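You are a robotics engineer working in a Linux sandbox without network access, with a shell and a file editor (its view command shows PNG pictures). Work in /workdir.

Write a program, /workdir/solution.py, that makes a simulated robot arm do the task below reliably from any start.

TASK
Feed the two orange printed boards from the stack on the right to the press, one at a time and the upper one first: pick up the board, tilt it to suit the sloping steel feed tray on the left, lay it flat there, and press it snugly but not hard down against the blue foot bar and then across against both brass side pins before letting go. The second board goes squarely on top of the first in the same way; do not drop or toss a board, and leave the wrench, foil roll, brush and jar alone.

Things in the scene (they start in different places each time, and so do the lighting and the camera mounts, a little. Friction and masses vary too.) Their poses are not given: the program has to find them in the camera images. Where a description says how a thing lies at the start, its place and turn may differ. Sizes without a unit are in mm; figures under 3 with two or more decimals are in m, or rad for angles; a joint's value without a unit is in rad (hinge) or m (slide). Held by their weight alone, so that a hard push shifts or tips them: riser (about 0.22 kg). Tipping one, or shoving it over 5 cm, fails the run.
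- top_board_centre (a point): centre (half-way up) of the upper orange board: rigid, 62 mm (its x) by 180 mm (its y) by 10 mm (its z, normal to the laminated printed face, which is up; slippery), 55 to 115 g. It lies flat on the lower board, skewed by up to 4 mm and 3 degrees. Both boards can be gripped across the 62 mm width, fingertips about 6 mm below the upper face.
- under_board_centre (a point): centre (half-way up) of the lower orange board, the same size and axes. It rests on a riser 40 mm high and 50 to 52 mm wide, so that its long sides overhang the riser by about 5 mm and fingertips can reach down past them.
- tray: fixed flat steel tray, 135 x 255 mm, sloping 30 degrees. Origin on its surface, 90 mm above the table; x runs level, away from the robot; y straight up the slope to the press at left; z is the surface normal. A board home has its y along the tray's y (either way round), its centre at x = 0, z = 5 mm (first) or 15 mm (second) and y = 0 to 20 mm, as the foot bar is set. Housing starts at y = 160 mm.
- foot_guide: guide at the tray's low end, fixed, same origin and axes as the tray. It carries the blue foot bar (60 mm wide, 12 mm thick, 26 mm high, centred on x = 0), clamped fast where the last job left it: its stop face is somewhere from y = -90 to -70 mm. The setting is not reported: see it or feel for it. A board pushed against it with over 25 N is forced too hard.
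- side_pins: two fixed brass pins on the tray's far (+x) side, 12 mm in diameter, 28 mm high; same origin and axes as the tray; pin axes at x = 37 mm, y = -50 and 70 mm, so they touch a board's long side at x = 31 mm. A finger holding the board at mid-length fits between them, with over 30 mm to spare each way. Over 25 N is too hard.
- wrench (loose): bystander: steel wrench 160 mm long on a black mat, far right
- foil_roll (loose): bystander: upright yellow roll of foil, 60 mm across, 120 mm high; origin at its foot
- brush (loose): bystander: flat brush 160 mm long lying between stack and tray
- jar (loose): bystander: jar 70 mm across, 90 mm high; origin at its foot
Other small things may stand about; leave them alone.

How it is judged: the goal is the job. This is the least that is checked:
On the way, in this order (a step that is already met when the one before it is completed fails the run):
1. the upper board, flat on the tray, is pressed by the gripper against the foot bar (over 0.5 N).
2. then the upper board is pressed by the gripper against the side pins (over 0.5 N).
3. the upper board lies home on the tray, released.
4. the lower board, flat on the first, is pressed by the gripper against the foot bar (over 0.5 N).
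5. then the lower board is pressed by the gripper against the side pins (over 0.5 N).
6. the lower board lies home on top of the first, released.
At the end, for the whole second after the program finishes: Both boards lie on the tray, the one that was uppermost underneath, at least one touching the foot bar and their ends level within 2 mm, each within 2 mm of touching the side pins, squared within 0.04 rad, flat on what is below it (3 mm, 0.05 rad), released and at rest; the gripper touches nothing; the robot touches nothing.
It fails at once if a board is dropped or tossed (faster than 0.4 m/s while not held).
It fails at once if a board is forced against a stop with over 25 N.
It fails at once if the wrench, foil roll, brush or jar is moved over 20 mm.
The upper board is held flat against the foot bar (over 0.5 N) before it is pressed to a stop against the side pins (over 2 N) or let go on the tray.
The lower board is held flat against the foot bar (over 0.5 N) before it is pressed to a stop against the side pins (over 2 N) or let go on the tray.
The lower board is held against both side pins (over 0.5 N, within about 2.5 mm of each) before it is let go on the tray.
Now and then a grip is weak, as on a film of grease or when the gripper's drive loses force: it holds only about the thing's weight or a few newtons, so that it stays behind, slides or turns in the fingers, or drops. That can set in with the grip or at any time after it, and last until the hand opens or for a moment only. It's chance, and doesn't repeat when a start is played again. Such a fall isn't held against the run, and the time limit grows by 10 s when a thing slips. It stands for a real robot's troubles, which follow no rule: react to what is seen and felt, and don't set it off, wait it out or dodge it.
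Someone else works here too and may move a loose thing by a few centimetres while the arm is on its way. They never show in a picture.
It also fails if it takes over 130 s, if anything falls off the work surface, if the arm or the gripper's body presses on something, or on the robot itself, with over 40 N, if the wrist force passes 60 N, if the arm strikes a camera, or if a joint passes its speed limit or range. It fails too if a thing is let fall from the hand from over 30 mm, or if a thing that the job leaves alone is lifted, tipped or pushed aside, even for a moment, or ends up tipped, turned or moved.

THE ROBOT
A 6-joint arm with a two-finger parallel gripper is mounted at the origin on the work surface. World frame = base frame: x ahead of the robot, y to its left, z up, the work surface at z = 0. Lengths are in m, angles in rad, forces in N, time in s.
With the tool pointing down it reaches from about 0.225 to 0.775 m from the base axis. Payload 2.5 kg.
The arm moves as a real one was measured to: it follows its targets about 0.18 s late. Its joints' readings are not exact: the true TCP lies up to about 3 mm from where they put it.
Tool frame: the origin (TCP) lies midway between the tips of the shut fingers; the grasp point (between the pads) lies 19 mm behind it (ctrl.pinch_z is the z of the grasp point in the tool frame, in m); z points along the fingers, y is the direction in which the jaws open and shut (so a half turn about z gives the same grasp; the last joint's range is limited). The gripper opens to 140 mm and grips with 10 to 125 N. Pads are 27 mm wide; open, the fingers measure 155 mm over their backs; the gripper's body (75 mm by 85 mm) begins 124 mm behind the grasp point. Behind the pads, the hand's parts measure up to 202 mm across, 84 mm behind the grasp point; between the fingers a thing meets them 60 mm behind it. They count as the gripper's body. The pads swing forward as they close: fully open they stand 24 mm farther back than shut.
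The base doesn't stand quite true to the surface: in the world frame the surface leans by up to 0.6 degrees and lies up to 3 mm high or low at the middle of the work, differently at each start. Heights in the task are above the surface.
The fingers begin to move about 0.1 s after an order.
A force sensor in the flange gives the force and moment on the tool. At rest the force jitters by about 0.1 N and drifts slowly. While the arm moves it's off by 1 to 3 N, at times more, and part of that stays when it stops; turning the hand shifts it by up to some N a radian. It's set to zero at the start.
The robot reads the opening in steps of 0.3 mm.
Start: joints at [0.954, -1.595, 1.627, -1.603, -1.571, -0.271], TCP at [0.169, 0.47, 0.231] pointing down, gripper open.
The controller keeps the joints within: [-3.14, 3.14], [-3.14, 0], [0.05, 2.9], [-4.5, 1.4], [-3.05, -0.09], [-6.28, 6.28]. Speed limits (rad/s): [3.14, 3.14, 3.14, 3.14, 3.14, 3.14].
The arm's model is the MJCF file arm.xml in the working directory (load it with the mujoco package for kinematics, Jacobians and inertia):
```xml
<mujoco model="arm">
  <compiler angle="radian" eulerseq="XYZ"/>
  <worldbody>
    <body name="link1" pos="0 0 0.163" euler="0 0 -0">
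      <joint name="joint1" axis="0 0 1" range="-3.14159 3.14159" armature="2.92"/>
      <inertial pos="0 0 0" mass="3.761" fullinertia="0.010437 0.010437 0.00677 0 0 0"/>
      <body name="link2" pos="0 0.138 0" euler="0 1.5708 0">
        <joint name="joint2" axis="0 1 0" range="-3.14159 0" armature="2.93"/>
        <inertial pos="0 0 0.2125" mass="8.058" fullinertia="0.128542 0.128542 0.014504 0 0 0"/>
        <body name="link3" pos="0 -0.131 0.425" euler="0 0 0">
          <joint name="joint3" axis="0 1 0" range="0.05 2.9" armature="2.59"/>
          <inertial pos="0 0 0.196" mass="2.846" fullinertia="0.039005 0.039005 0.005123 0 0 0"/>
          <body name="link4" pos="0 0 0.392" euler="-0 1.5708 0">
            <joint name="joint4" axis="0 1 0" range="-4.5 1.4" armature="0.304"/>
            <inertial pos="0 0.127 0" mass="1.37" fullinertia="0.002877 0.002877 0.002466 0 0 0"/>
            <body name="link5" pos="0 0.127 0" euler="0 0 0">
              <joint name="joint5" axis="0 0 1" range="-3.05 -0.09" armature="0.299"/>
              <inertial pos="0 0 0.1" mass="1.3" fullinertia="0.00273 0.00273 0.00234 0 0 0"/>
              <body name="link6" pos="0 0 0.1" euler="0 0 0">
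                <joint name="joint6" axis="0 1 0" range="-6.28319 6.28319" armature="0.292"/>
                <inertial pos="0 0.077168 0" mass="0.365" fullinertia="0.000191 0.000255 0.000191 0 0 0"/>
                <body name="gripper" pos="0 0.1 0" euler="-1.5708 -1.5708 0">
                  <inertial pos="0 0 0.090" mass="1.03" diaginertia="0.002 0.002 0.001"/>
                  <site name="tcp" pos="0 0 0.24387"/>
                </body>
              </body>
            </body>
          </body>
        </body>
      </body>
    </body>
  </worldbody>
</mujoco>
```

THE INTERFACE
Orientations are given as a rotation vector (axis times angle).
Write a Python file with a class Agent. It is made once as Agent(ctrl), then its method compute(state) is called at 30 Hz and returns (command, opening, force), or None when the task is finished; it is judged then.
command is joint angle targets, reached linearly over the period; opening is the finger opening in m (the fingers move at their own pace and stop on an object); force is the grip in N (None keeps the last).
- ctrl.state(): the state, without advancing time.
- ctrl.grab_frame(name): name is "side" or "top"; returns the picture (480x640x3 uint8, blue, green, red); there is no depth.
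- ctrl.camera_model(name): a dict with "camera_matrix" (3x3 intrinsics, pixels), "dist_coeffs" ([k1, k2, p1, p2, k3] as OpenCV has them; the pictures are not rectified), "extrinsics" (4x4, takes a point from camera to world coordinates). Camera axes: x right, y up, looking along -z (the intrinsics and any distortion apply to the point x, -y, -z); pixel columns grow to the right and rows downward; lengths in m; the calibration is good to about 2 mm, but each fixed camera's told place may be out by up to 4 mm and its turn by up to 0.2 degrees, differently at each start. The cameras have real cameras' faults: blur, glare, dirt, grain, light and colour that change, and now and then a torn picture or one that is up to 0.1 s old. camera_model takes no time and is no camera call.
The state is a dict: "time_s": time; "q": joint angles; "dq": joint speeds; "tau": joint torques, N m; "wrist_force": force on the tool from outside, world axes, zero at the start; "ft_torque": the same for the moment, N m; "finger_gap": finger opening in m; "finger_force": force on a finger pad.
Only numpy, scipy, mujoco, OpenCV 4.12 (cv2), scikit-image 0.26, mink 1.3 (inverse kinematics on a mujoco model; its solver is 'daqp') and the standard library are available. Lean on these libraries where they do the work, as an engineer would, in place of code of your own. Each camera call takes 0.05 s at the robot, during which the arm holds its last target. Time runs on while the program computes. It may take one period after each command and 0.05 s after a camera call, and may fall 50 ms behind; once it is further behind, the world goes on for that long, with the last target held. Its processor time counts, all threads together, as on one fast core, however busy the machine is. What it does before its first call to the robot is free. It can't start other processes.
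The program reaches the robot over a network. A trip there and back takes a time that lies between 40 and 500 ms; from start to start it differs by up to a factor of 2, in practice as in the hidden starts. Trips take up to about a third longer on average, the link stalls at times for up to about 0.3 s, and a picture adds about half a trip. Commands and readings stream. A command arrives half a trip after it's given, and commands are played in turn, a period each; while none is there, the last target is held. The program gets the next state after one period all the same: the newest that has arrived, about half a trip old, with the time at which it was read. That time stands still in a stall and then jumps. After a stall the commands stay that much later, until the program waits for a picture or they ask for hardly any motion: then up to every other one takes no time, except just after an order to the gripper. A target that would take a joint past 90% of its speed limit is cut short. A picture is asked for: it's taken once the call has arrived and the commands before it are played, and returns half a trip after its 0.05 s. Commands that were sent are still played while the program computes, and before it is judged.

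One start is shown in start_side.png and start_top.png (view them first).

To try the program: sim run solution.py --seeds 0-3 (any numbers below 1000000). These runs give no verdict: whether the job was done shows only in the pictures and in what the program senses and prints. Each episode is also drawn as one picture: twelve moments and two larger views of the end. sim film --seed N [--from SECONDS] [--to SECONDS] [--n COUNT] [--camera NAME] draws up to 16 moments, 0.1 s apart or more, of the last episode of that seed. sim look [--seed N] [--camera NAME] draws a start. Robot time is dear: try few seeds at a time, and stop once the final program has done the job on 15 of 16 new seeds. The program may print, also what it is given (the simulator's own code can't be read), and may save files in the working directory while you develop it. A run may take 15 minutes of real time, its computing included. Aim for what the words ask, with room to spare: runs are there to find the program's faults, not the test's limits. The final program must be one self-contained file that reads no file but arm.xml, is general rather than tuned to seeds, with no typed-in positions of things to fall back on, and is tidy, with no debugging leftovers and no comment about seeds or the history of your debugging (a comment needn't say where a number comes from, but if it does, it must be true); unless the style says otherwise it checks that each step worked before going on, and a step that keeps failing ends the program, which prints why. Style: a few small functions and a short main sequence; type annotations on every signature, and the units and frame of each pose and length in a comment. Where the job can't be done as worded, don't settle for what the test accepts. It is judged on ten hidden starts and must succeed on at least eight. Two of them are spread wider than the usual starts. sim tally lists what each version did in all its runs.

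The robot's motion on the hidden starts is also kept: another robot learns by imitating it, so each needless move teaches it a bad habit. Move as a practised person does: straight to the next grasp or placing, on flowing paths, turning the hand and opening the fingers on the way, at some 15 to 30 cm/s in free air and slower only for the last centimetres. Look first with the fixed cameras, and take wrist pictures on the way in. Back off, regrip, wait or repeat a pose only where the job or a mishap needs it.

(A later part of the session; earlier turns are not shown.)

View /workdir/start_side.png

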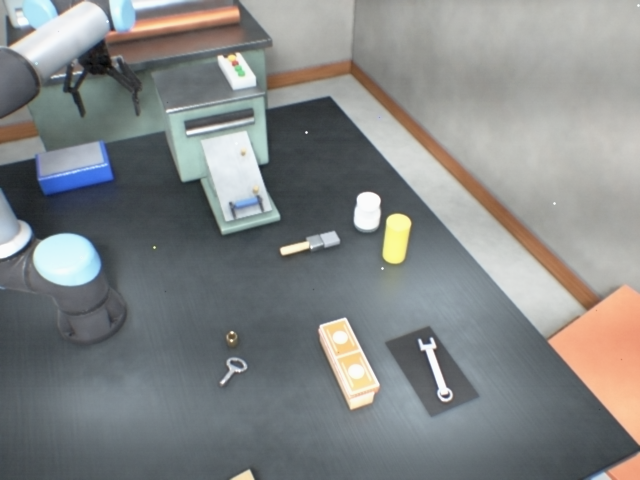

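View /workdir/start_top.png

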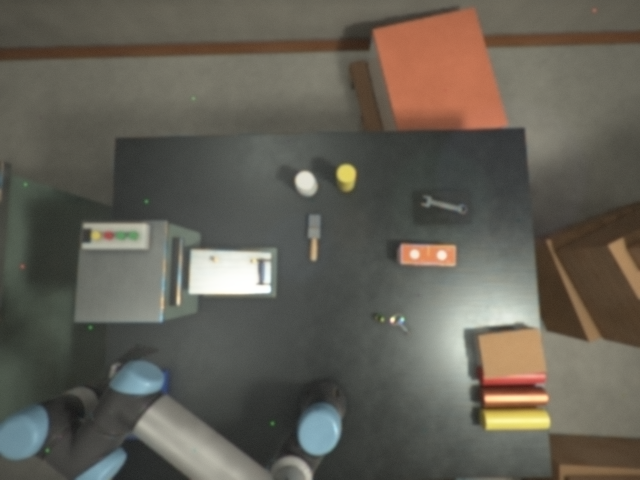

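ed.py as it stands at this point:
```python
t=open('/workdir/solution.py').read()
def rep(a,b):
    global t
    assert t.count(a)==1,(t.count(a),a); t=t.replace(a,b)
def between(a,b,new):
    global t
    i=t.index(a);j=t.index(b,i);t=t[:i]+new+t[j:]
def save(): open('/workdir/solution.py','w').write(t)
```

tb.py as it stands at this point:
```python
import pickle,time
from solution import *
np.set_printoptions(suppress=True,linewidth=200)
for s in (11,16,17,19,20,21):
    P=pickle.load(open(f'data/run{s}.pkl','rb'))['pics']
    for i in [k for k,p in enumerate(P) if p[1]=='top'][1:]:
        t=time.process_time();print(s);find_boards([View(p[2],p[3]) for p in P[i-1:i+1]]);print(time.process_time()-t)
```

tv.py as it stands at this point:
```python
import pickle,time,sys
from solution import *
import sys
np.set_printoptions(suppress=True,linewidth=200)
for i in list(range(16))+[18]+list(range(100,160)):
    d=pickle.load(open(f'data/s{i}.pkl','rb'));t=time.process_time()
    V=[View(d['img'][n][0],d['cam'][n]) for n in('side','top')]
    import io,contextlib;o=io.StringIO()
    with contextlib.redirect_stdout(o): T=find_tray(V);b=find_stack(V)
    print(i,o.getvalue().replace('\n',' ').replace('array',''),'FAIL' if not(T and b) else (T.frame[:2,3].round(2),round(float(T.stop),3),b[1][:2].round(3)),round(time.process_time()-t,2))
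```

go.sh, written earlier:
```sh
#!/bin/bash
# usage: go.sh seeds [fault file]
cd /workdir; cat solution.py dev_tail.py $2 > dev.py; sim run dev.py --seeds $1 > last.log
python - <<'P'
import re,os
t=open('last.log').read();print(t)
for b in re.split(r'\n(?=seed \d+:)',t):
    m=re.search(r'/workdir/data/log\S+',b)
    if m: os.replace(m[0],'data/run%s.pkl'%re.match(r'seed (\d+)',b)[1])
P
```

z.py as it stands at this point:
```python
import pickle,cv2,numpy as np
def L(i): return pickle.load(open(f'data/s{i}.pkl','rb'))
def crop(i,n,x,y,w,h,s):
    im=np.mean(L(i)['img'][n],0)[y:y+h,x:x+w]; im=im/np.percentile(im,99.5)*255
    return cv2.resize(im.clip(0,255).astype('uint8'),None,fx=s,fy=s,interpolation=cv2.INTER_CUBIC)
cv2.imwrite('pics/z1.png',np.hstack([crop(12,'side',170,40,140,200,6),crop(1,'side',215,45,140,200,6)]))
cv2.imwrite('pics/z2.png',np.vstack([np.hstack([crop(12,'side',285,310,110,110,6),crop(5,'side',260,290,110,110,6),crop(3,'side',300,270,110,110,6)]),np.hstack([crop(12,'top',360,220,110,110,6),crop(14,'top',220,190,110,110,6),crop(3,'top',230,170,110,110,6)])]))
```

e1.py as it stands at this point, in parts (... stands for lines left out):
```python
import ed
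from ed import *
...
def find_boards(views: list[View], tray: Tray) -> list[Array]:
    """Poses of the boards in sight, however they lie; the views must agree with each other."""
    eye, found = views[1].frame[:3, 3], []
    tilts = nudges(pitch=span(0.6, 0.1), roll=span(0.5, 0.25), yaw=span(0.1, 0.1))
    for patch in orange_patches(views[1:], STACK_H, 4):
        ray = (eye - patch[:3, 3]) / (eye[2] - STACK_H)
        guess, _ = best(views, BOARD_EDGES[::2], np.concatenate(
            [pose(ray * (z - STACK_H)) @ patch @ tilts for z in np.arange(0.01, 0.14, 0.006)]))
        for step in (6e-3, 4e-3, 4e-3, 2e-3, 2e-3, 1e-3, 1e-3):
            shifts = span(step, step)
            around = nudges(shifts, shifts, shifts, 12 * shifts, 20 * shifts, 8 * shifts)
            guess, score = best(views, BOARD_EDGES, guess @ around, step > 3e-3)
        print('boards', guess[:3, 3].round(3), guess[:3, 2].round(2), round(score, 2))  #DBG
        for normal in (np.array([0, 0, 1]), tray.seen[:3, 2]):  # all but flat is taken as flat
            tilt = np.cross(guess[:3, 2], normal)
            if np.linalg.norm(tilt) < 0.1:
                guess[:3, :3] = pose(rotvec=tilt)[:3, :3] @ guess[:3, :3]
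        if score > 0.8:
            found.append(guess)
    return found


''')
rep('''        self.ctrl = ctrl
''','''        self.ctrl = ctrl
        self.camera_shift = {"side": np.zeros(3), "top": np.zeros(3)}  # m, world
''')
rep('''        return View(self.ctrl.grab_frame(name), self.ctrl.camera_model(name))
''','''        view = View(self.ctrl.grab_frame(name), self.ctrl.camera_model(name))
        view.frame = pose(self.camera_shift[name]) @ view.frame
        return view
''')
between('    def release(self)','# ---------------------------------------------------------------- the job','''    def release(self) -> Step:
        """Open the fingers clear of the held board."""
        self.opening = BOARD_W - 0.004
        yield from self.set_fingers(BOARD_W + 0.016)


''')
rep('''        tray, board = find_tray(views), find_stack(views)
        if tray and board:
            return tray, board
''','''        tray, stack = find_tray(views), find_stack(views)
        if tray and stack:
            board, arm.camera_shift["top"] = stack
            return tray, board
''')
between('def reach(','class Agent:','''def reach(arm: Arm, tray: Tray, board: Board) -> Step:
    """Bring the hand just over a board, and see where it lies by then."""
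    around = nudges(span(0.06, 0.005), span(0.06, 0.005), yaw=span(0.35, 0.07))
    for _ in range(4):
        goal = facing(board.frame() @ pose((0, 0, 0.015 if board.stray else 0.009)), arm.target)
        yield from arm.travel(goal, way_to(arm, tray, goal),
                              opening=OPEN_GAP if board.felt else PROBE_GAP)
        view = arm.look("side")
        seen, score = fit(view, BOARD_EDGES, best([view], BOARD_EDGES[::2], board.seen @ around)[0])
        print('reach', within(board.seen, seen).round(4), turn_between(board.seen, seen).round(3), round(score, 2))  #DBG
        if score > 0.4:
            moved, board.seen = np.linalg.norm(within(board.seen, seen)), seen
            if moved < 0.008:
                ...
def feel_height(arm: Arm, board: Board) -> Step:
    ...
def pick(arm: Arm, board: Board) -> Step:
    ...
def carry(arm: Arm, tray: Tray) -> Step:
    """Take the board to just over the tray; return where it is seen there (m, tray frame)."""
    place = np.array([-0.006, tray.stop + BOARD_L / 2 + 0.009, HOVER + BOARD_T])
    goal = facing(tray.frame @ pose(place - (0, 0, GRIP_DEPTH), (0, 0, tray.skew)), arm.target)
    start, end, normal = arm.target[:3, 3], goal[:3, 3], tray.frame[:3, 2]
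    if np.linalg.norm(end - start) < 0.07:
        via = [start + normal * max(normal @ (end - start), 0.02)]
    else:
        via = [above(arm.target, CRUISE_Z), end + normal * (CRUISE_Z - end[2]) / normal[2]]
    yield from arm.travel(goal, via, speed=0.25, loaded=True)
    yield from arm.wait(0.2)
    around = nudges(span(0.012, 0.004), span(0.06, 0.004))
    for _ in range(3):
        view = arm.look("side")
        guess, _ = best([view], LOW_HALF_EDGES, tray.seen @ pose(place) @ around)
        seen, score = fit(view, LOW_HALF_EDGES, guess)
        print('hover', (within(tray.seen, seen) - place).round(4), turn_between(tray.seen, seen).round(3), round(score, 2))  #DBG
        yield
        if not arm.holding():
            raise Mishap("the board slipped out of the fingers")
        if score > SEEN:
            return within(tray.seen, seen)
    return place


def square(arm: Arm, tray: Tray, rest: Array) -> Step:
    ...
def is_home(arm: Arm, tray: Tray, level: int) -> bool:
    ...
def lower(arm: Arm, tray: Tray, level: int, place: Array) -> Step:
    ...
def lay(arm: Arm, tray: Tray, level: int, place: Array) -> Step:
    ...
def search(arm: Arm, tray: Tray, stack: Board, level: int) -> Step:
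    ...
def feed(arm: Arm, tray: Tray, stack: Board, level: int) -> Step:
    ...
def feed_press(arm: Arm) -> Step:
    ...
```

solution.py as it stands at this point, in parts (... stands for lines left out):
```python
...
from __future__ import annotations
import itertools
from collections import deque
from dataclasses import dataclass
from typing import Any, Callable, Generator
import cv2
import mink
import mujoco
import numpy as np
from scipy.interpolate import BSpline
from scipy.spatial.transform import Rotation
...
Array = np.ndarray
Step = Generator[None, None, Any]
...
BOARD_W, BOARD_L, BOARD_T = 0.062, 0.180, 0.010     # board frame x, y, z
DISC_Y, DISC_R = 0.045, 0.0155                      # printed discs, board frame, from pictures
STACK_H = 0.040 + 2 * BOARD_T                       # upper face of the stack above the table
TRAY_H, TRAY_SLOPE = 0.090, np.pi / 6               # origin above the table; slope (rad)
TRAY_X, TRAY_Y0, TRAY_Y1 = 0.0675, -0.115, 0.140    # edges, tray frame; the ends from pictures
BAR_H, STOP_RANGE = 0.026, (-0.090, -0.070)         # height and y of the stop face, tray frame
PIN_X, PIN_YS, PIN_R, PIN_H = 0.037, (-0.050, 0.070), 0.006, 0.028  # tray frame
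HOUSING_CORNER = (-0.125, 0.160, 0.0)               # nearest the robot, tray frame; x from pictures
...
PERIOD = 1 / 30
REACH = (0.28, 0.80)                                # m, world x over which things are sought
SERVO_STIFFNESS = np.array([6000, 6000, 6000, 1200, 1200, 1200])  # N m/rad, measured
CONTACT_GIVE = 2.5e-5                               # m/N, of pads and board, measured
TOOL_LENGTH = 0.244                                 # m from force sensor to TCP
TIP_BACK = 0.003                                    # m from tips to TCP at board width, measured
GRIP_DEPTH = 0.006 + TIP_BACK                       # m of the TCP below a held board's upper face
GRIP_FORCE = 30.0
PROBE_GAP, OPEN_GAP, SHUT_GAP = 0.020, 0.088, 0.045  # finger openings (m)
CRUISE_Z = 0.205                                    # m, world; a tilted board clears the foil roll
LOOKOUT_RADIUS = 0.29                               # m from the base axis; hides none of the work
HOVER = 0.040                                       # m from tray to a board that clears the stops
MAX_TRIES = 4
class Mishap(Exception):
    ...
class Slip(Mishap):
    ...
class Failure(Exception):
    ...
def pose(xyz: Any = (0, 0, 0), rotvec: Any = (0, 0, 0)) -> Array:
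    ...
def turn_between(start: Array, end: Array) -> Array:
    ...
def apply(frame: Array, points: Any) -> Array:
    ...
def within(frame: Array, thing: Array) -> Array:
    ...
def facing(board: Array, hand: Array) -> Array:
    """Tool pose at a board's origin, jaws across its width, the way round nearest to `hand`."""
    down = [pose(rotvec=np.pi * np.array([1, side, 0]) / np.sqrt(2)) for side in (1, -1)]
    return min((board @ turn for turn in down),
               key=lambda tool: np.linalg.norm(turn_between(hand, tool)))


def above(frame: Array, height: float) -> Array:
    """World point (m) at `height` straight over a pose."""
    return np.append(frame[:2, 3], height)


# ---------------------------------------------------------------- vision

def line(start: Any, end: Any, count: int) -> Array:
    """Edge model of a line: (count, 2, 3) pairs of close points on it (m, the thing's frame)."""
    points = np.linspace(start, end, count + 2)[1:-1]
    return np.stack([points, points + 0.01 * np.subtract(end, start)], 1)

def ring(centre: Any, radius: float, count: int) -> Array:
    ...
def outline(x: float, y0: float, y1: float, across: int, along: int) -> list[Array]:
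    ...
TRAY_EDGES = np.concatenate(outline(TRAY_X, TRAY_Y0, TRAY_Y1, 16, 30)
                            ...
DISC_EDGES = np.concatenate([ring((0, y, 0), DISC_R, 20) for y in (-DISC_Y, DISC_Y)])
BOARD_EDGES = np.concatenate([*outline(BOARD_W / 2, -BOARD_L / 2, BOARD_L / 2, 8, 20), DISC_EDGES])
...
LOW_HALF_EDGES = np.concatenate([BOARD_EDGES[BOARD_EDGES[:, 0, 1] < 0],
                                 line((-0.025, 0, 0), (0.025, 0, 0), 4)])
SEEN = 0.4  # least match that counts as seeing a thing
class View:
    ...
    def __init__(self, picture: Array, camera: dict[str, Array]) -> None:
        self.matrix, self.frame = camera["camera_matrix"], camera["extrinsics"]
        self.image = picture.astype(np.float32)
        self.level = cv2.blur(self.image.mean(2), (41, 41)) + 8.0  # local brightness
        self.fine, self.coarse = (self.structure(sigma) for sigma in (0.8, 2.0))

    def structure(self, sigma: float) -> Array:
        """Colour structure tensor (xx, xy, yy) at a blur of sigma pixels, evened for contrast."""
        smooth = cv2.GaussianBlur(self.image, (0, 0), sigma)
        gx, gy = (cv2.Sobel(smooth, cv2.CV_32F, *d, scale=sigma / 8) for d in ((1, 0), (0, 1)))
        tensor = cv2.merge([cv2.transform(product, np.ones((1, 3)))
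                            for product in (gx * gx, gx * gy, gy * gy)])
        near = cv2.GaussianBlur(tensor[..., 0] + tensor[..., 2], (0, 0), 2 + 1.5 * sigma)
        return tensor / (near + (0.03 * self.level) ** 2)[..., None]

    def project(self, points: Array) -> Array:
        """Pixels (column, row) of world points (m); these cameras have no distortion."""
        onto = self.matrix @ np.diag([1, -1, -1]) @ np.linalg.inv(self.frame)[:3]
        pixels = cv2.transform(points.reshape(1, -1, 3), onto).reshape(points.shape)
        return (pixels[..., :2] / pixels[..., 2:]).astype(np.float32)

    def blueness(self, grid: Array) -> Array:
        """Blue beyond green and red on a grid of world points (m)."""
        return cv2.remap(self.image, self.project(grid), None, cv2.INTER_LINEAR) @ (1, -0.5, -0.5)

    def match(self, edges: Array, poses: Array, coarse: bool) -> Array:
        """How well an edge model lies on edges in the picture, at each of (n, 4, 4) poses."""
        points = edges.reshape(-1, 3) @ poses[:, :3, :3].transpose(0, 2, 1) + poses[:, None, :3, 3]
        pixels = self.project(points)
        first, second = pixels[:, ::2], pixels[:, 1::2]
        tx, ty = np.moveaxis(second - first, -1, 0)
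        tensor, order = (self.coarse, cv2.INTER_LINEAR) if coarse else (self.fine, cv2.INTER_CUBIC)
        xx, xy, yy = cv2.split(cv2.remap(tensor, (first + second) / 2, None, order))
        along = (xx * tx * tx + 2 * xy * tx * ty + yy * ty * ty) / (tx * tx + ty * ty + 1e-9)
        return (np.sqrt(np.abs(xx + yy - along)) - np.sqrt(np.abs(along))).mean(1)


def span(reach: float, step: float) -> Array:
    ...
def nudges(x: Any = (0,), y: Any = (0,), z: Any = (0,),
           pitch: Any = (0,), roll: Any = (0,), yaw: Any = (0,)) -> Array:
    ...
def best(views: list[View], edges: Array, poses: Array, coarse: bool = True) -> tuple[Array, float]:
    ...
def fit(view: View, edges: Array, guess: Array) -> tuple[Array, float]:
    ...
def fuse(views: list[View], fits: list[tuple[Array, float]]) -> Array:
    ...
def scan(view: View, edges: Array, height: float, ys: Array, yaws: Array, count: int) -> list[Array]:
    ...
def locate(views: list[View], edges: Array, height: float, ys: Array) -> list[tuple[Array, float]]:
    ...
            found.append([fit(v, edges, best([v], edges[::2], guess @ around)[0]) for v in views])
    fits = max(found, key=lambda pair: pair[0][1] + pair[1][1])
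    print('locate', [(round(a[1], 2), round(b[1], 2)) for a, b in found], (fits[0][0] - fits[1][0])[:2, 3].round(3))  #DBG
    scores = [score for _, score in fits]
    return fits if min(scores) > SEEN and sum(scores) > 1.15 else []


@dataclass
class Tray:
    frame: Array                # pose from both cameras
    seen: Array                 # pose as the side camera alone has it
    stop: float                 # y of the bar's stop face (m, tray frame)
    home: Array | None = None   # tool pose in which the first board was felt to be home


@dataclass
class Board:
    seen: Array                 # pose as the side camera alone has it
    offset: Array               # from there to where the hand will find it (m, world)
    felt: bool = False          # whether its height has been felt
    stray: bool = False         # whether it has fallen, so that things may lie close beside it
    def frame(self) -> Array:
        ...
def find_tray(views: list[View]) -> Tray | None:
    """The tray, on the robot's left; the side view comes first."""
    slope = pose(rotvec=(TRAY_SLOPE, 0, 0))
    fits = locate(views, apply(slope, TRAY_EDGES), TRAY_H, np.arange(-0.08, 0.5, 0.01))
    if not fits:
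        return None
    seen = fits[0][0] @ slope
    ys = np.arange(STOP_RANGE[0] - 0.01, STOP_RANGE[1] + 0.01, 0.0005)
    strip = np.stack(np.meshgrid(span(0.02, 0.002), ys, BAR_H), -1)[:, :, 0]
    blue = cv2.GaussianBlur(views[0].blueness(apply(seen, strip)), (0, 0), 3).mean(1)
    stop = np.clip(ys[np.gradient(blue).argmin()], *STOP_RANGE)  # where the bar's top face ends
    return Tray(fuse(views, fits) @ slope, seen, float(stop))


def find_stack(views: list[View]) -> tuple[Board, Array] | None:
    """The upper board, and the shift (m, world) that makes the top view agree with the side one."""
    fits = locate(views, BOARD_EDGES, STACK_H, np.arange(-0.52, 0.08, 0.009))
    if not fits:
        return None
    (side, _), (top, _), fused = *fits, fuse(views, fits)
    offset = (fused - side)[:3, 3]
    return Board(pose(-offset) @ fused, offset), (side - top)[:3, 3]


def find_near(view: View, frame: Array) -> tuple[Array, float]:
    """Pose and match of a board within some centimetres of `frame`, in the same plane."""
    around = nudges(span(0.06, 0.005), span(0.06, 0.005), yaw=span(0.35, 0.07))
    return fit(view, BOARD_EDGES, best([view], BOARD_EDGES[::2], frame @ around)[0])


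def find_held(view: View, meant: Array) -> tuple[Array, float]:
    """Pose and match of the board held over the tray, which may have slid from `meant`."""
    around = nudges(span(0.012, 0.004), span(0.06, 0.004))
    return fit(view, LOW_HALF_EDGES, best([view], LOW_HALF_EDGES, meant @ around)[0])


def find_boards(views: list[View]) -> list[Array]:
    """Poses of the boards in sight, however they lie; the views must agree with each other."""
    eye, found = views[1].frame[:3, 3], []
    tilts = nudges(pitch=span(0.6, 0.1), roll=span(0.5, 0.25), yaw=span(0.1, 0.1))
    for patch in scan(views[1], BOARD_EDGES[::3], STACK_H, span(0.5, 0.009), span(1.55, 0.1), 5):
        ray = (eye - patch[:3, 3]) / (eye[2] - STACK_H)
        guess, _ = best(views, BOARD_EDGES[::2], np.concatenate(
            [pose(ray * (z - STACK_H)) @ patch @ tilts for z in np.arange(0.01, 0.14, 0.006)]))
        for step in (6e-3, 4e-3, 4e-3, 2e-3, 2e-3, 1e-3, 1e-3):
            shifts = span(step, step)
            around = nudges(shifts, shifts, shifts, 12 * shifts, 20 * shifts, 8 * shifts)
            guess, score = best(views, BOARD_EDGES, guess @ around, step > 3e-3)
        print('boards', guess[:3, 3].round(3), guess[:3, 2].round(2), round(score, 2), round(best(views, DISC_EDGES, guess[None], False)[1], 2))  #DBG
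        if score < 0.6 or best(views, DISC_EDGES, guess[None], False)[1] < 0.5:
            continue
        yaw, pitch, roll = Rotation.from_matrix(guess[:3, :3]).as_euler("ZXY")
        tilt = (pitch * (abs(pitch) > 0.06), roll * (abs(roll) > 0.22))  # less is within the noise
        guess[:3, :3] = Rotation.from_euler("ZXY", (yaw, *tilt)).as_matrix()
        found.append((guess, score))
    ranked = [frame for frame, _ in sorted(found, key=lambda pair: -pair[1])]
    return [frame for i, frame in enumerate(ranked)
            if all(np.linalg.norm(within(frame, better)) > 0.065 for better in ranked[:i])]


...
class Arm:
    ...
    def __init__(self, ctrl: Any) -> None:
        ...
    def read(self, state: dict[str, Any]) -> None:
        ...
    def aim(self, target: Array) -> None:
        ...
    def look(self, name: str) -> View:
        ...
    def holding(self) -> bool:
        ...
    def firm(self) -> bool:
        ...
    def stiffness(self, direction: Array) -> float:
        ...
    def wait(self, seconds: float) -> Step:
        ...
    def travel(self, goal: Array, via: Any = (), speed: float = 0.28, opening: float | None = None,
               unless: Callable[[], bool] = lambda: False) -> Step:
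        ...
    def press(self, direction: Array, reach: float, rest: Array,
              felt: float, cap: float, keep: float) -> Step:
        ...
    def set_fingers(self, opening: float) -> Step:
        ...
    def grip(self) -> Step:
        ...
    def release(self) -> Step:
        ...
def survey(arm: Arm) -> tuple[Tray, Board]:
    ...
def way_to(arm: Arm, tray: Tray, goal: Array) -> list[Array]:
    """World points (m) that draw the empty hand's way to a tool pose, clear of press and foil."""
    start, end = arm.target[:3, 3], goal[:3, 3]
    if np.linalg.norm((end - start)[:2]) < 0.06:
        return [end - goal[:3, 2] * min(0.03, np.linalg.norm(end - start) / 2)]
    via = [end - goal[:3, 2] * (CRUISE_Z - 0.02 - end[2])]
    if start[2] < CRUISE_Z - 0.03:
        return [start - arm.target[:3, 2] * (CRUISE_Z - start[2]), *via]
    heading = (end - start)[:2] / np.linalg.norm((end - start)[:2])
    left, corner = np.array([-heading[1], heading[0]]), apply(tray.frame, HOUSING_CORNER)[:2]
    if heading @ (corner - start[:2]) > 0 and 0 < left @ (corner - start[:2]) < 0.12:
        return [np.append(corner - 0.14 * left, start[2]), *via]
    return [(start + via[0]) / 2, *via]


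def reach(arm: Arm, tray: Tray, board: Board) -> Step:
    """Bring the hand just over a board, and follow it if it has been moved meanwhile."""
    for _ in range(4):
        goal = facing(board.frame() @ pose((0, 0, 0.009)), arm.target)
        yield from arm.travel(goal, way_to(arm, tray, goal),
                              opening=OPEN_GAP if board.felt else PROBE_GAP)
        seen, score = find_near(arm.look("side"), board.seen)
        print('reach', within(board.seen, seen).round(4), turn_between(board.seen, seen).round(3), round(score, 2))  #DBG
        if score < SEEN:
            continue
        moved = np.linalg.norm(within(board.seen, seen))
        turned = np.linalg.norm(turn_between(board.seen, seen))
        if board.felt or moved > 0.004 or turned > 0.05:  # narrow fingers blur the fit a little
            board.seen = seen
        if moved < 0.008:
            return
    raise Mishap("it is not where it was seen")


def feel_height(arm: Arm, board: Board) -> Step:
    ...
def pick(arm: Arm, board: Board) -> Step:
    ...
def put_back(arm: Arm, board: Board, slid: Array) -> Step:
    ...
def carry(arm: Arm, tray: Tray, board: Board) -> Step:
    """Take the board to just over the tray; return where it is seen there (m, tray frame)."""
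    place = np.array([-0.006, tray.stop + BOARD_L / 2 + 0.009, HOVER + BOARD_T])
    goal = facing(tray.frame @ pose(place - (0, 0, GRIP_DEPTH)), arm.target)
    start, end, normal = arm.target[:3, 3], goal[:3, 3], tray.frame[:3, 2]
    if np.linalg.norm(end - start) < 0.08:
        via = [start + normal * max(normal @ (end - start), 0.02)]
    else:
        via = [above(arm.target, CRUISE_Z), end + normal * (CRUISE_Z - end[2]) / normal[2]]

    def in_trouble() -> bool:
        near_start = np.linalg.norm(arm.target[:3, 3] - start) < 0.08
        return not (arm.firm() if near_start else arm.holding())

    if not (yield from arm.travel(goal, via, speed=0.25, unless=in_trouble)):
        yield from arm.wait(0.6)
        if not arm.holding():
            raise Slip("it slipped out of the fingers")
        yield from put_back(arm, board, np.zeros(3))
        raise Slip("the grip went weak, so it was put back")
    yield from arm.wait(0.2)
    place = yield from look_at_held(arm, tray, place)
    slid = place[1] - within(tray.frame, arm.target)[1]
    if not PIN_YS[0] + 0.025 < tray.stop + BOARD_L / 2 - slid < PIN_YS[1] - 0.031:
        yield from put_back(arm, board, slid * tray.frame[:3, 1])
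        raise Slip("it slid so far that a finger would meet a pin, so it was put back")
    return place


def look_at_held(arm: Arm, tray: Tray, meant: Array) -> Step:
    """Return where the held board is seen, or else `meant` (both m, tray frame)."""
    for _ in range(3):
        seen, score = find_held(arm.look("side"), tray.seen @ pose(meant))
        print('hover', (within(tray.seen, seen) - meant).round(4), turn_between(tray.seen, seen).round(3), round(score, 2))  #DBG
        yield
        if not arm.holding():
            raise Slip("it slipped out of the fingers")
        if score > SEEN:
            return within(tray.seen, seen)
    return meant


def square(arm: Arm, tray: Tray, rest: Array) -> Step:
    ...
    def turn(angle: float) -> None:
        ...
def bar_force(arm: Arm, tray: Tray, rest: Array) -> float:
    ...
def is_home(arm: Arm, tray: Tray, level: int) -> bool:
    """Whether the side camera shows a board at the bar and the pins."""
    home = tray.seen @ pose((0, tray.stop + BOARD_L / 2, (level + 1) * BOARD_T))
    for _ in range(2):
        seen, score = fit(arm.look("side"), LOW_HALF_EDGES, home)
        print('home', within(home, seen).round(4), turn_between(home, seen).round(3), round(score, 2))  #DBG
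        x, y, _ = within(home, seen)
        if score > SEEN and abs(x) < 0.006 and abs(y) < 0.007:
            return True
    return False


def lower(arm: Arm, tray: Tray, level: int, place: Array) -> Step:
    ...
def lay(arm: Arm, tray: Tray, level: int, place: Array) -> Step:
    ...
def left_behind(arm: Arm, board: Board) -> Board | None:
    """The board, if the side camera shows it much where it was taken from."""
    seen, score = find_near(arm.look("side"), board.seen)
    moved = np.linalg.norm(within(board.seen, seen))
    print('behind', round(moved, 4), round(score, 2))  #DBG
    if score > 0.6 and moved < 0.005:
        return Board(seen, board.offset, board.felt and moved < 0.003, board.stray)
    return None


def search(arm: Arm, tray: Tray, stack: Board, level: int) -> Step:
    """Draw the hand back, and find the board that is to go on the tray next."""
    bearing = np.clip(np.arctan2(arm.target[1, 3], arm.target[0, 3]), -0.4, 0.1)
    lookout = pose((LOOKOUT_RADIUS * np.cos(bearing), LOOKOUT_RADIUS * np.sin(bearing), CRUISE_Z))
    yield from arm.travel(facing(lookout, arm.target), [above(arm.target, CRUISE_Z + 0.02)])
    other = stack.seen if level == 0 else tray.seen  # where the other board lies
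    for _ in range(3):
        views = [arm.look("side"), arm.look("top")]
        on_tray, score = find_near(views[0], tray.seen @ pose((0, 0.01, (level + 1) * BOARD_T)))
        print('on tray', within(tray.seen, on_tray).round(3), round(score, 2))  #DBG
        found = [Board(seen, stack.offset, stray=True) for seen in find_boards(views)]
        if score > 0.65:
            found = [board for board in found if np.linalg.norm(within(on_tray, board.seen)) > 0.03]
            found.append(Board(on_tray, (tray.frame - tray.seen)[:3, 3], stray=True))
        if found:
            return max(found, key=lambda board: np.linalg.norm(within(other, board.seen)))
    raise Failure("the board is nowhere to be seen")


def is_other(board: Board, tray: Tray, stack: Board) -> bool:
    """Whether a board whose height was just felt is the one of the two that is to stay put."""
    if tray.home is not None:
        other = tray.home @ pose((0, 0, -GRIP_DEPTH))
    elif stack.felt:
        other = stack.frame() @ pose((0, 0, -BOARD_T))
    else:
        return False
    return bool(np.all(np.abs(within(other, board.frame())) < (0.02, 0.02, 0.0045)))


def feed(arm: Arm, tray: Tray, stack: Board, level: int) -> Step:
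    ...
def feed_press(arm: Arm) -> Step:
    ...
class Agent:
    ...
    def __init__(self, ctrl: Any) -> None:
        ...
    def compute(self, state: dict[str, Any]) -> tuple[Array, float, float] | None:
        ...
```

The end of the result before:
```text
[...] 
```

```bash
cd /workdir; cat > mg.py <<'E'
import pickle,io,contextlib,solution as S
from solution import *
src=open('solution.py').read()
data=[]
for i in (5,8,18,102,104,105,136,138,143,111,3,147,4,13,9,151,0,12):
    d=pickle.load(open(f'data/s{i}.pkl','rb'));V=[View(d['img'][n][0],d['cam'][n]) for n in('side','top')]
    with contextlib.redirect_stdout(io.StringIO()):b=find_stack(V)[0]
    data.append((d,b.seen))
for fl in ('0.03 * self.level','0.015 * self.level + 0.5','0.005 * self.level + 1','0.7','1.5'):
    ns={};exec(src.replace('0.03 * self.level',fl+' + 0*self.level').replace('@dataclass',''),ns);out=[]
    for d,seen in data:
        v=ns['View'](d['img']['side'][0],d['cam']['side']);t=fit(v,BOARD_EDGES,seen)[1]
        N=nudges(span(0.06, 0.005), span(0.06, 0.005), yaw=span(0.35, 0.07));N=N[np.linalg.norm(N[:,:2,3],axis=1)>.022]
        f=fit(v,BOARD_EDGES,best([v],BOARD_EDGES[::2],seen@N)[0])[1];out.append(f'{t:.2f}/{f:.2f}')
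    print(fl,*out)
E
python mg.py
```

```text
0.03 * self.level 0.85/0.61 0.93/0.55 0.60/0.46 0.87/0.55 0.64/0.41 0.78/0.42 0.69/0.52 0.59/0.45 0.89/0.59 0.99/0.54 1.30/0.61 1.56/0.77 1.54/0.70 1.67/0.81 1.49/0.78 1.46/0.63 1.61/0.75 1.43/0.81
0.015 * self.level + 0.5 0.96/0.66 1.00/0.58 0.66/0.49 0.98/0.59 0.70/0.45 0.91/0.45 0.76/0.56 0.70/0.51 0.96/0.62 1.07/0.58 1.36/0.66 1.58/0.78 1.55/0.70 1.69/0.82 1.53/0.80 1.52/0.65 1.62/0.76 1.48/0.83
0.005 * self.level + 1 1.04/0.69 1.03/0.59 0.72/0.52 1.05/0.62 0.75/0.48 1.04/0.46 0.83/0.59 0.81/0.56 1.00/0.63 1.11/0.59 1.39/0.68 1.58/0.78 1.55/0.71 1.69/0.82 1.55/0.80 1.55/0.66 1.63/0.76 1.50/0.83
0.7 1.09/0.72 1.05/0.60 0.78/0.54 1.10/0.64 0.80/0.51 1.17/0.61 0.88/0.62 0.99/0.56 1.02/0.64 1.13/0.60 1.41/0.70 1.59/0.79 1.56/0.71 1.70/0.83 1.55/0.81 1.56/0.66 1.63/0.77 1.50/0.84
1.5 1.07/0.71 1.04/0.60 0.74/0.53 1.07/0.63 0.78/0.50 1.10/0.58 0.85/0.60 0.88/0.59 1.01/0.64 1.12/0.59 1.39/0.68 1.58/0.78 1.55/0.70 1.68/0.81 1.55/0.80 1.56/0.66 1.63/0.76 1.50/0.83
```

```bash
cd /workdir; cat > e7.py <<'E'
from ed import *
rep('''        self.level = cv2.blur(self.image.mean(2), (41, 41)) + 8.0  # local brightness
''','')
rep("tensor / (near + (0.03 * self.level) ** 2)[..., None]","tensor / (near + 1.0)[..., None]  # the grain is about one grey level")
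between('    def blueness(','    def match(','''    def colours(self, grid: Array) -> Array:
        """Blue, green and red on a two-dimensional grid of world points (m)."""
        return cv2.remap(self.image, self.project(grid), None, cv2.INTER_LINEAR)

''')
between("    ys = np.arange(STOP_RANGE[0] - 0.01","def find_stack",'''    return Tray(fuse(views, fits) @ slope, seen, find_stop(views[0], seen))


def find_stop(view: View, tray: Array) -> float:
    """The y of the bar's stop face (m, tray frame), from the blue band in the side view."""
    ys = np.arange(STOP_RANGE[0] - 0.022, STOP_RANGE[1] + 0.01, 0.0005)
    strip = np.stack(np.meshgrid(span(0.02, 0.002), ys, BAR_H), -1)[:, :, 0]
    blue = view.colours(apply(tray, strip)) @ (1, -0.5, -0.5)
    change = np.gradient(cv2.GaussianBlur(blue, (0, 0), 3).mean(1))
    begins, ends = ys[change.argmax()], ys[change.argmin()]
    return float(np.clip(max(ends, begins + 0.0165), *STOP_RANGE))  # glare can eat the top face


''')
between("def find_near(","def find_boards",'''def track(view: View, edges: Array, expected: Array, around: Array) -> tuple[Array, float]:
    """Pose and match near `expected`, unless one of the nudges `around` it is clearly better."""
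    stayed = fit(view, edges, expected)
    moved = fit(view, edges, best([view], edges[::2], expected @ around)[0])
    return moved if moved[1] > 1.15 * stayed[1] else stayed


def find_near(view: View, expected: Array) -> tuple[Array, float]:
    """Pose and match of a board within some centimetres of `expected`, in the same plane."""
    around = nudges(span(0.06, 0.005), span(0.06, 0.005), yaw=span(0.35, 0.07))
    return track(view, BOARD_EDGES, expected, around)


def shows_print(views: list[View], board: Array) -> bool:
    """Whether a view shows the printed discs at a board pose."""
    return any(view.match(DISC_EDGES, board[None], False)[0] > 0.6 for view in views)


def is_orange(views: list[View], board: Array) -> bool:
    """Whether a view shows orange along the middle of the face at a board pose."""
    middle = apply(board, nudges(span(0.02, 0.01), (-0.075, -0.015, 0.015, 0.075))[None, :, :3, 3])
    colours = [np.median(view.colours(middle)[0], 0) for view in views]
    return any(red - blue > 0.25 * red and red > 1.1 * green for blue, green, red in colours)


''')
rep('''        seen, score = find_held(arm.look("side"), tray.seen @ pose(meant))''','''        seen, score = track(arm.look("side"), LOW_HALF_EDGES, tray.seen @ pose(meant), around)''')
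rep('''(both m, tray frame)."""
''','''(both m, tray frame)."""
    around = nudges(span(0.012, 0.004), span(0.06, 0.004))
''')
rep('''round(best(views, DISC_EDGES, guess[None], False)[1], 2))  #DBG
        if score < 0.6 or best(views, DISC_EDGES, guess[None], False)[1] < 0.5:
''','''shows_print(views, guess), is_orange(views, guess))  #DBG
        if score < 0.7 or guess[2, 2] < 0.8 or not is_orange(views, guess):
''')
between("def above(","# ---------------------------------------------------------------- vision",'''def above(tool: Array, height: float) -> Array:
    """World point (m) at `height` on the axis of a tool pose."""
    return tool[:3, 3] + tool[:3, 2] * (height - tool[2, 3]) / tool[2, 2]


''')
between("    via = [end - goal[:3, 2] * (CRUISE_Z","def reach(",'''    descent = above(goal, CRUISE_Z - 0.02)
    if start[2] < CRUISE_Z - 0.03:
        return [above(arm.target, CRUISE_Z - 0.015), descent]
    distance = np.linalg.norm((end - start)[:2])
    heading = (end - start)[:2] / distance
    left, corner = np.array([-heading[1], heading[0]]), apply(tray.frame, HOUSING_CORNER)[:2]
    if 0 < heading @ (corner - start[:2]) < distance and left @ (corner - start[:2]) < 0.12:
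        return [np.append(corner - 0.14 * left, start[2]), descent]
    return [(start + descent) / 2, descent]


''')
rep("end + normal * (CRUISE_Z - end[2]) / normal[2]]","above(goal, CRUISE_Z)]")
rep("abs(y) < 0.007","abs(y) < 0.009")
between('''    seen, score = find_near(arm.look("side"), board.seen)
    moved = np.linalg.norm(within(board.seen, seen))
    print('behind''','''        return Board(seen, board.offset''','''    view = arm.look("side")
    seen, _ = find_near(view, board.seen)
    moved = np.linalg.norm(within(board.seen, seen))
    print('behind', round(moved, 4), round(_, 2), shows_print([view], seen))  #DBG
    if moved < 0.005 and shows_print([view], seen):
''')
between("        on_tray, score = find_near(","def is_other",'''        found = [Board(seen, stack.offset, stray=True) for seen in find_boards(views)
                 if shows_print(views, seen)  # or else it lies face down, or is the bare riser
                 or np.linalg.norm(within(stack.seen, seen)[:2]) > 0.06]
        on_tray, score = find_near(views[0], tray.seen @ pose((0, 0.01, (level + 1) * BOARD_T)))
        print('on tray', within(tray.seen, on_tray).round(3), round(score, 2), shows_print(views, on_tray))  #DBG
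        if score > 0.6 and shows_print(views, on_tray):
            found = [board for board in found if np.linalg.norm(within(on_tray, board.seen)) > 0.04]
            found.append(Board(on_tray, (tray.frame - tray.seen)[:3, 3], stray=True))
        if found:
            board = max(found, key=lambda board: np.linalg.norm(within(other, board.seen)))
            if not shows_print(views, board.seen):
                print(f"Board {level + 1} seems to have fallen face down, and cannot be turned over.")
            return board
    raise Failure("the board is nowhere to be seen")


''')
save()
E
python e7.py; python tb.py | grep -v "False$"; python tv.py | awk '{print $1, $(NF-7),$(NF-6),$(NF-5),$(NF-4),$(NF-3),$(NF-2),$(NF-1),$NF}' | egrep "FAIL|^(104|102|18|3|8|153|127) "
cat > f_tray.py <<'E'

_survey = survey
def survey(arm):
    t,b=_survey(arm); b.seen=b.seen@pose((.025,-.025,0),(0,0,.12)); return t,b
def fault(s, st, tag, out):
    m=s.mem; k=int(abs(s.arm.camera_shift['top'][0])*1e7)
    if tag=='feed.lay.lowe.trav' and s.level==k%2 and 'done' not in m:
        m['done']=6; print('INJECT drop on tray',s.level,st['time_s'])
    if m.get('done',0)>0:
        m['done']-=1; return out[0],.07,out[2]
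    return out
E
./go.sh 18,104,138,102 f_tray.py || true
```

```text
11
boards [ 0.478 -0.261  0.052] [-0.06  0.    1.  ] 1.13 True True
boards [0.444 0.325 0.105] [ 0.12 -0.46  0.88] 0.78 True True
1.150558888
16
boards [ 0.417 -0.171  0.009] [-0.13 -0.03  0.99] 1.23 True True
1.178872776
16
boards [ 0.43  -0.171  0.009] [-0.12 -0.02  0.99] 1.27 True True
boards [ 0.436 -0.259  0.017] [-0.15  0.16  0.98] 0.74 True True
1.1841380839999998
17
boards [0.586 0.131 0.105] [-0.14 -0.48  0.87] 1.39 True True
boards [ 0.522 -0.152  0.012] [-0.04 -0.02  1.  ] 0.88 False True
1.1593196039999993
19
boards [ 0.586 -0.191  0.05 ] [-0.13 -0.01  0.99] 1.34 True True
boards [ 0.558 -0.038  0.04 ] [-0.07  0.31  0.95] 1.21 True True
1.204003577
20
boards [ 0.598 -0.095  0.023] [-0.06 -0.25  0.97] 1.35 True True
boards [ 0.541 -0.203  0.113] [0.43 0.6  0.68] 1.01 True True
boards [0.594 0.138 0.098] [-0.04 -0.48  0.88] 1.27 True True
1.2024995279999988
21
boards [0.487 0.061 0.019] [-0.05 -0.1   0.99] 1.37 True True
boards [ 0.555 -0.201  0.051] [-0.06  0.01  1.  ] 1.47 True True
boards [ 0.56  -0.168  0.065] [0.04 0.44 0.9 ] 0.79 False True
boards [0.509 0.142 0.003] [0.09 0.44 0.89] 0.65 True True
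boards [0.476 0.026 0.054] [-0.04 -0.06  1.  ] 1.05 True True
1.223364579
3 [-0.002 -0.002] (array([0.56, 0.12]), -0.072, array([-0.002, -0.002])) 0.71
8 [-0.001 -0.001] (array([0.65, 0.17]), -0.083, array([-0.001, -0.001])) 0.7
18 [-0.001 0.003] (array([0.45, 0.17]), -0.077, array([-0.001, 0.003])) 0.73
102 [-0.004 -0.011] (array([0.46, 0.14]), -0.089, array([-0.004, -0.011])) 0.72
104 0.001] (array([0.67, 0.15]), -0.083, array([-0. , 0.001])) 0.75
127 (array([0.53, 0.2 ]), -0.089, array([-0.003, -0. ])) 0.71
153 [-0.001 -0.009] (array([0.55, 0.26]), -0.078, array([-0.001, -0.009])) 0.75
seed 18: stopped at 130.01 s: out of time (130.01 s, 3.52 s of it while the program computed)
  peaks (forces smoothed over 0.04 s; joint_speed as a share of its limit): {'wrist_N': 21.3, 'joint_speed': 0.32}
  printed:
    locate [(1.08, 0.85), (0.92, 0.78), (0.72, 0.61), (1.08, 0.85), (0.09, 0.81), (0.72, 0.61)] [-0.001  0.005]
    locate [(0.64, 0.17), (0.77, 0.73), (0.55, 0.37), (0.77, 0.73), (0.49, 0.53), (0.54, 0.43)] [-0.001  0.002]
    reach [-0.0218  0.0277  0.    ] [ 0.     0.    -0.126] 0.72
    reach [-0.0082 -0.0005  0.    ] [0.    0.    0.114] 0.47
    reach [ 0.0045 -0.0319  0.    ] [ 0.     0.    -0.136] 0.44
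    reach [-0.0221  0.0309  0.    ] [0.    0.    0.058] 0.46
    Board 1: it is not where it was seen.
    boards [ 0.536 -0.178  0.063] [-0.11 -0.01  0.99] 1.16 True True
    boards [ 0.529 -0.142  0.081] [-0.03  0.24  0.97] 0.6 False True
    boards [0.427 0.353 0.116] [-0.03  0.59  0.81] 0.77 True False
    boards [ 0.53  -0.206  0.08 ] [-0.09  0.22  0.97] 0.65 False True
    boards [0.447 0.078 0.043] [ 0.2  -0.31  0.93] 0.45 False False
    on tray [0.038 0.049 0.01 ] 0.5 False
    reach [ 0.0034 -0.0027  0.    ] [ 0.     0.    -0.034] 0.53
    offset [ 0.0003 -0.0012 -0.0018]
    Board 1: the grip went weak, so it was put back.
    behind 0.001 0.92 True
    reach [ 0.001  -0.0002  0.    ] [0.    0.    0.004] 0.86
    hover [-0.0028 -0.0017  0.    ] [ 0.     0.001 -0.002] 1.23
    INJECT drop on tray 0 48.2417
    bar 0.5
    lay True False False err [ 0.01   -0.012   0.0116]
    Board 1: it slipped out of the fingers on the tray.
    boards [ 0.534 -0.182  0.054] [-0.11 -0.03  0.99] 0.92 True False
    boards [0.441 0.172 0.107] [-0.05 -0.42  0.91] 0.82 True False
    boards [ 0.532 -0.149  0.054] [-0.17 -0.01  0.99] 0.52 False False
    boards [0.439 0.331 0.139] [0.07 0.56 0.83] 0.67 True False
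    boards [0.505 0.216 0.101] [ 0.51 -0.64  0.58] 0.61 False False
    on tray [-0.006  0.012  0.01 ] 0.72 True
    reach [0.0015 0.0002 0.    ] [ 0.003  0.02  -0.035] 0.72
    offset [-0.0002 -0.0048  0.0032]
    hover [-0.0025 -0.0049  0.    ] [-0.    -0.001  0.002] 1.25
    bar 4.8
    lay True True True err [-0.0001 -0.0064  0.0043]
    square 4.8 -0.018 33
    load [-4.8  2.1  5.3] 2.6
    home [ 0.0002 -0.0013 -0.    ] [ 0.     0.002 -0.003] 1.2
    reach [ 0.0195 -0.0043  0.    ] [0.    0.    0.004] 0.52
    reach [-0.      0.0009  0.    ] [0.    0.    0.006] 0.5
    offset [ 0.0003 -0.0012  0.0016]
seed 104: ran (105.73 s, 3.32 s of it while the program computed)
  peaks (forces smoothed over 0.04 s; joint_speed as a share of its limit): {'wrist_N': 24.94, 'joint_speed': 0.25}
  printed:
    locate [(1.19, 1.25), (0.74, 1.07), (1.08, 1.07), (1.19, 1.25), (0.21, 0.77), (0.47, 0.59)] [-0.003 -0.003]
    locate [(0.63, 0.35), (0.59, 0.49), (0.79, 1.34), (0.79, 1.34), (0.54, 0.55), (0.47, 0.63)] [-0.     0.001]
    reach [-0.0246  0.0265  0.    ] [ 0.     0.    -0.076] 0.72
    reach [-0.0091  0.0019  0.    ] [0.    0.    0.114] 0.39
    reach [ 0.0036 -0.0025  0.    ] [ 0.     0.    -0.054] 0.43
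    offset [-0.     -0.0008 -0.0016]
    Board 1: it slipped out of the fingers.
    behind 0.005 0.57 False
    boards [ 0.561 -0.198  0.058] [-0.09 -0.02  1.  ] 1.03 True True
    boards [ 0.749  0.22  -0.001] [-0.33  0.    0.94] 0.42 False False
    boards [0.728 0.176 0.031] [-0.07  0.07  1.  ] 0.48 False False
    boards [ 0.557 -0.234  0.068] [-0.12 -0.63  0.76] 0.52 False True
    boards [ 0.571 -0.14   0.041] [-0.09  0.42  0.9 ] 0.52 False True
    on tray [ 0.037 -0.036  0.01 ] 0.34 False
    reach [0.0014 0.0024 0.    ] [ 0.     0.    -0.018] 0.42
    offset [-0.     -0.0008  0.    ]
    hover [-0.0077 -0.002   0.    ] [ 0.001  0.004 -0.007] 1.12
    bar 5.4
    lay True True True err [-0.0019  0.0011  0.0011]
    square 4.9 0.039 24
    load [-4.9  3.2  3.4] 4.1
    home [-0.     0.003  0.   ] [ 0.002  0.014 -0.024] 0.98
    reach [-0.0018  0.0018  0.    ] [0.    0.    0.008] 0.7
    hover [-0.0065 -0.0034  0.    ] [ 0.003  0.019 -0.033] 1.0
    INJECT drop on tray 1 55.9417
    bar 0.5
    lay True False False err [ 0.01   -0.012  -0.0028]
    Board 2: it slipped out of the fingers on the tray.
    boards [ 0.639 -0.04   0.018] [-0.18 -0.16  0.97] 1.0 True True
    boards [ 0.56  -0.213  0.017] [-0.39  0.08  0.92] 0.75 False False
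    boards [0.682 0.165 0.033] [-0.06  0.    1.  ] 0.66 True True
    boards [ 0.564 -0.152  0.009] [-0.41  0.01  0.91] 0.53 False False
    boards [ 0.679 -0.418  0.002] [-0.18  0.1   0.98] 0.56 False False
    on tray [ 0.035 -0.055  0.02 ] 0.24 False
    reach [0.0025 0.0007 0.    ] [ 0.001  0.003 -0.016] 0.56
    offset [-0.0005 -0.0026  0.0072]
    hover [-0.0059  0.0014  0.    ] [ 0.003  0.019 -0.033] 1.0
    bar 5.8
    lay True True True err [0.0002 0.0025 0.0002]
    square 6.1 0.041 39
    load [-6.1  2.2  4.6] 4.4
    home [-0.002  0.002  0.   ] [ 0.     0.001 -0.002] 0.86
    Both boards are home.
    /workdir/data/log2712_19452.pkl
seed 138: ran (76.29 s, 5.09 s of it while the program computed)
  peaks (forces smoothed over 0.04 s; joint_speed as a share of its limit): {'wrist_N': 24.2, 'joint_speed': 0.27}
  printed:
    locate [(1.31, 0.97), (0.97, 0.71), (0.57, 0.09), (1.31, 0.97), (0.97, 0.71), (0.34, 0.41)] [-0.008 -0.006]
    locate [(0.95, 1.2), (0.68, 0.28), (0.62, 0.55), (0.95, 1.2), (0.62, 0.55), (0.48, 0.43)] [-0.007 -0.003]
    reach [-0.0268 -0.0023  0.    ] [ 0.     0.    -0.132] 0.58
    reach [-0.0018  0.0302  0.    ] [0.    0.    0.054] 0.53
    reach [ 0.0022 -0.0003  0.    ] [ 0.     0.    -0.036] 0.62
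    offset [ 0.0046  0.003  -0.0017]
    hover [-0.006   0.0031 -0.    ] [ 0.002 -0.01   0.017] 0.74
    INJECT drop on tray 0 18.7
    bar 0.9
    lay True False False err [ 0.01  -0.012 -0.007]
    Board 1: it slipped out of the fingers on the tray.
    boards [0.596 0.081 0.011] [-0.09 -0.06  0.99] 0.89 True True
    boards [ 0.487 -0.273  0.051] [-0.06  0.    1.  ] 1.07 True True
    boards [ 0.475 -0.297  0.087] [-0.01  0.04  1.  ] 0.77 False True
    boards [0.519 0.357 0.109] [ 0.04 -0.54  0.84] 0.55 False False
    boards [ 0.61  -0.432  0.026] [0.29 0.08 0.95] 0.52 False False
    on tray [-0.042  0.045  0.01 ] 0.54 False
    reach [-0.0091  0.0094  0.    ] [0.   0.   0.09] 0.36
    reach [-0.0098 -0.0031  0.    ] [0.    0.    0.108] 0.4
    reach [0.0008 0.0058 0.    ] [0.    0.    0.072] 0.31
    reach [0.0027 0.0127 0.    ] [0.   0.   0.06] 0.28
    Board 1: it is not where it was seen.
    boards [0.596 0.081 0.011] [-0.07 -0.06  1.  ] 0.92 True True
    boards [ 0.486 -0.273  0.052] [-0.06  0.    1.  ] 1.11 True True
    boards [ 0.475 -0.297  0.087] [0.01 0.03 1.  ] 0.8 False True
    boards [0.575 0.152 0.094] [-0.1   0.33  0.94] 0.42 True True
    boards [0.431 0.221 0.029] [0.57 0.46 0.68] 0.62 True False
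    on tray [-0.042  0.045  0.01 ] 0.53 False
    reach [-0.0083  0.0082  0.    ] [0.    0.    0.082] 0.37
    reach [-0.0095 -0.0033  0.    ] [0.  0.  0.1] 0.41
    reach [0.0021 0.0104 0.    ] [0.    0.    0.098] 0.32
    reach [0.0022 0.0127 0.    ] [0.    0.    0.064] 0.28
    Board 1: it is not where it was seen.
    boards [0.596 0.081 0.011] [-0.09 -0.06  0.99] 0.89 True True
    boards [ 0.487 -0.273  0.051] [-0.08  0.    1.  ] 1.08 True True
    boards [ 0.475 -0.297  0.087] [-0.01  0.04  1.  ] 0.77 False True
    boards [ 0.61  -0.426  0.026] [0.27 0.12 0.95] 0.55 False False
    boards [0.519 0.357 0.108] [ 0.06 -0.53  0.84] 0.51 False False
    on tray [-0.042  0.045  0.01 ] 0.54 False
    reach [-0.0091  0.0094  0.    ] [0.   0.   0.09] 0.37
    reach [-0.01   -0.0034  0.    ] [0.    0.    0.108] 0.41
    reach [0.0022 0.0056 0.    ] [0.  0.  0.1] 0.31
    reach [0.0036 0.0142 0.    ] [0.    0.    0.048] 0.28
    Board 1: it is not where it was seen.
    Stopped: board 1 was not fed in 4 tries.
    /workdir/data/log2717_19411.pkl
seed 102: ran (119.95 s, 3.26 s of it while the program computed)
  peaks (forces smoothed over 0.04 s; joint_speed as a share of its limit): {'wrist_N': 22.83, 'joint_speed': 0.36}
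  printed:
    locate [(1.09, 1.18), (1.02, 0.87), (0.78, 0.91), (1.09, 1.18), (0.8, 0.91), (0.26, 0.83)] [-0.005 -0.012]
    locate [(1.09, 1.34), (0.7, 0.57), (0.51, 0.24), (1.09, 1.34), (0.63, 0.66), (0.37, 0.59)] [-0.004 -0.011]
    reach [-0.0225  0.0276  0.    ] [ 0.     0.    -0.114] 1.16
    reach [-0.0003 -0.0004  0.    ] [0.    0.    0.004] 0.9
    offset [ 0.003   0.0078 -0.0033]
    hover [0.0001 0.002  0.    ] [-0.001 -0.008  0.014] 0.94
    bar 6.1
    lay True True True err [-0.0024  0.002   0.0005]
    square 8.8 0.038 0
    load [-8.8  3.5  6.7] 5.3
    home [-0.0002  0.004   0.    ] [ 0.001  0.012 -0.021] 0.82
    reach [-0.0008 -0.0005  0.    ] [ 0.     0.    -0.066] 1.09
    Board 2: it slipped out of the fingers.
    behind 0.0052 0.7 True
    boards [ 0.452 -0.283  0.051] [-0.11 -0.02  0.99] 1.23 True True
    boards [0.458 0.134 0.091] [ 0.1  -0.51  0.85] 0.69 True True
    boards [0.603 0.506 0.032] [0.06 0.54 0.84] 1.13 True False
    boards [ 0.452 -0.252  0.052] [-0.17  0.    0.99] 0.64 False True
    boards [0.422 0.318 0.124] [0.04 0.57 0.82] 0.75 True False
    on tray [0.035 0.045 0.02 ] 0.46 False
    reach [-0.0009 -0.0016  0.    ] [0.    0.    0.002] 0.92
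    offset [ 0.003   0.0078 -0.0046]
    hover [0.0018 0.0006 0.    ] [ 0.001  0.013 -0.023] 0.92
    INJECT drop on tray 1 59.875
    bar 0.4
    lay True False False err [ 0.01   -0.012  -0.0029]
    Board 2: it slipped out of the fingers on the tray.
    boards [ 0.432 -0.101  0.024] [-0.12 -0.17  0.98] 1.19 True True
    boards [0.459 0.133 0.095] [ 0.15 -0.48  0.87] 0.88 True True
    boards [ 0.45  -0.295  0.018] [-0.53  0.09  0.84] 0.78 False False
    boards [0.603 0.506 0.031] [0.06 0.54 0.84] 1.12 True False
    boards [ 0.441 -0.19   0.007] [-0.17 -0.27  0.95] 0.61 False True
    on tray [-0.    -0.003  0.02 ] 0.61 True
    reach [-0.     -0.0013 -0.    ] [ 0.    -0.     0.002] 0.68
    offset [ 0.003   0.0078 -0.0029]
    hover [0.002  0.0008 0.    ] [ 0.001  0.015 -0.026] 1.02
    bar 5.4
    lay True True True err [-0.      0.0013 -0.    ]
    square 4.6 0.041 22
    load [-4.6  3.3  4.6] 5.0
    home [0.0001 0.0023 0.    ] [-0.    -0.003  0.005] 1.01
    Both boards are home.
    /workdir/data/log2716_19451.pkl
seed 18 drawn, picture: /workdir/pics/film_103_18.png
seed 102 drawn, picture: /workdir/pics/film_103_102.png
seed 104 drawn, picture: /workdir/pics/film_103_104.png
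seed 138 drawn, picture: /workdir/pics/film_103_138.png
4 run
```

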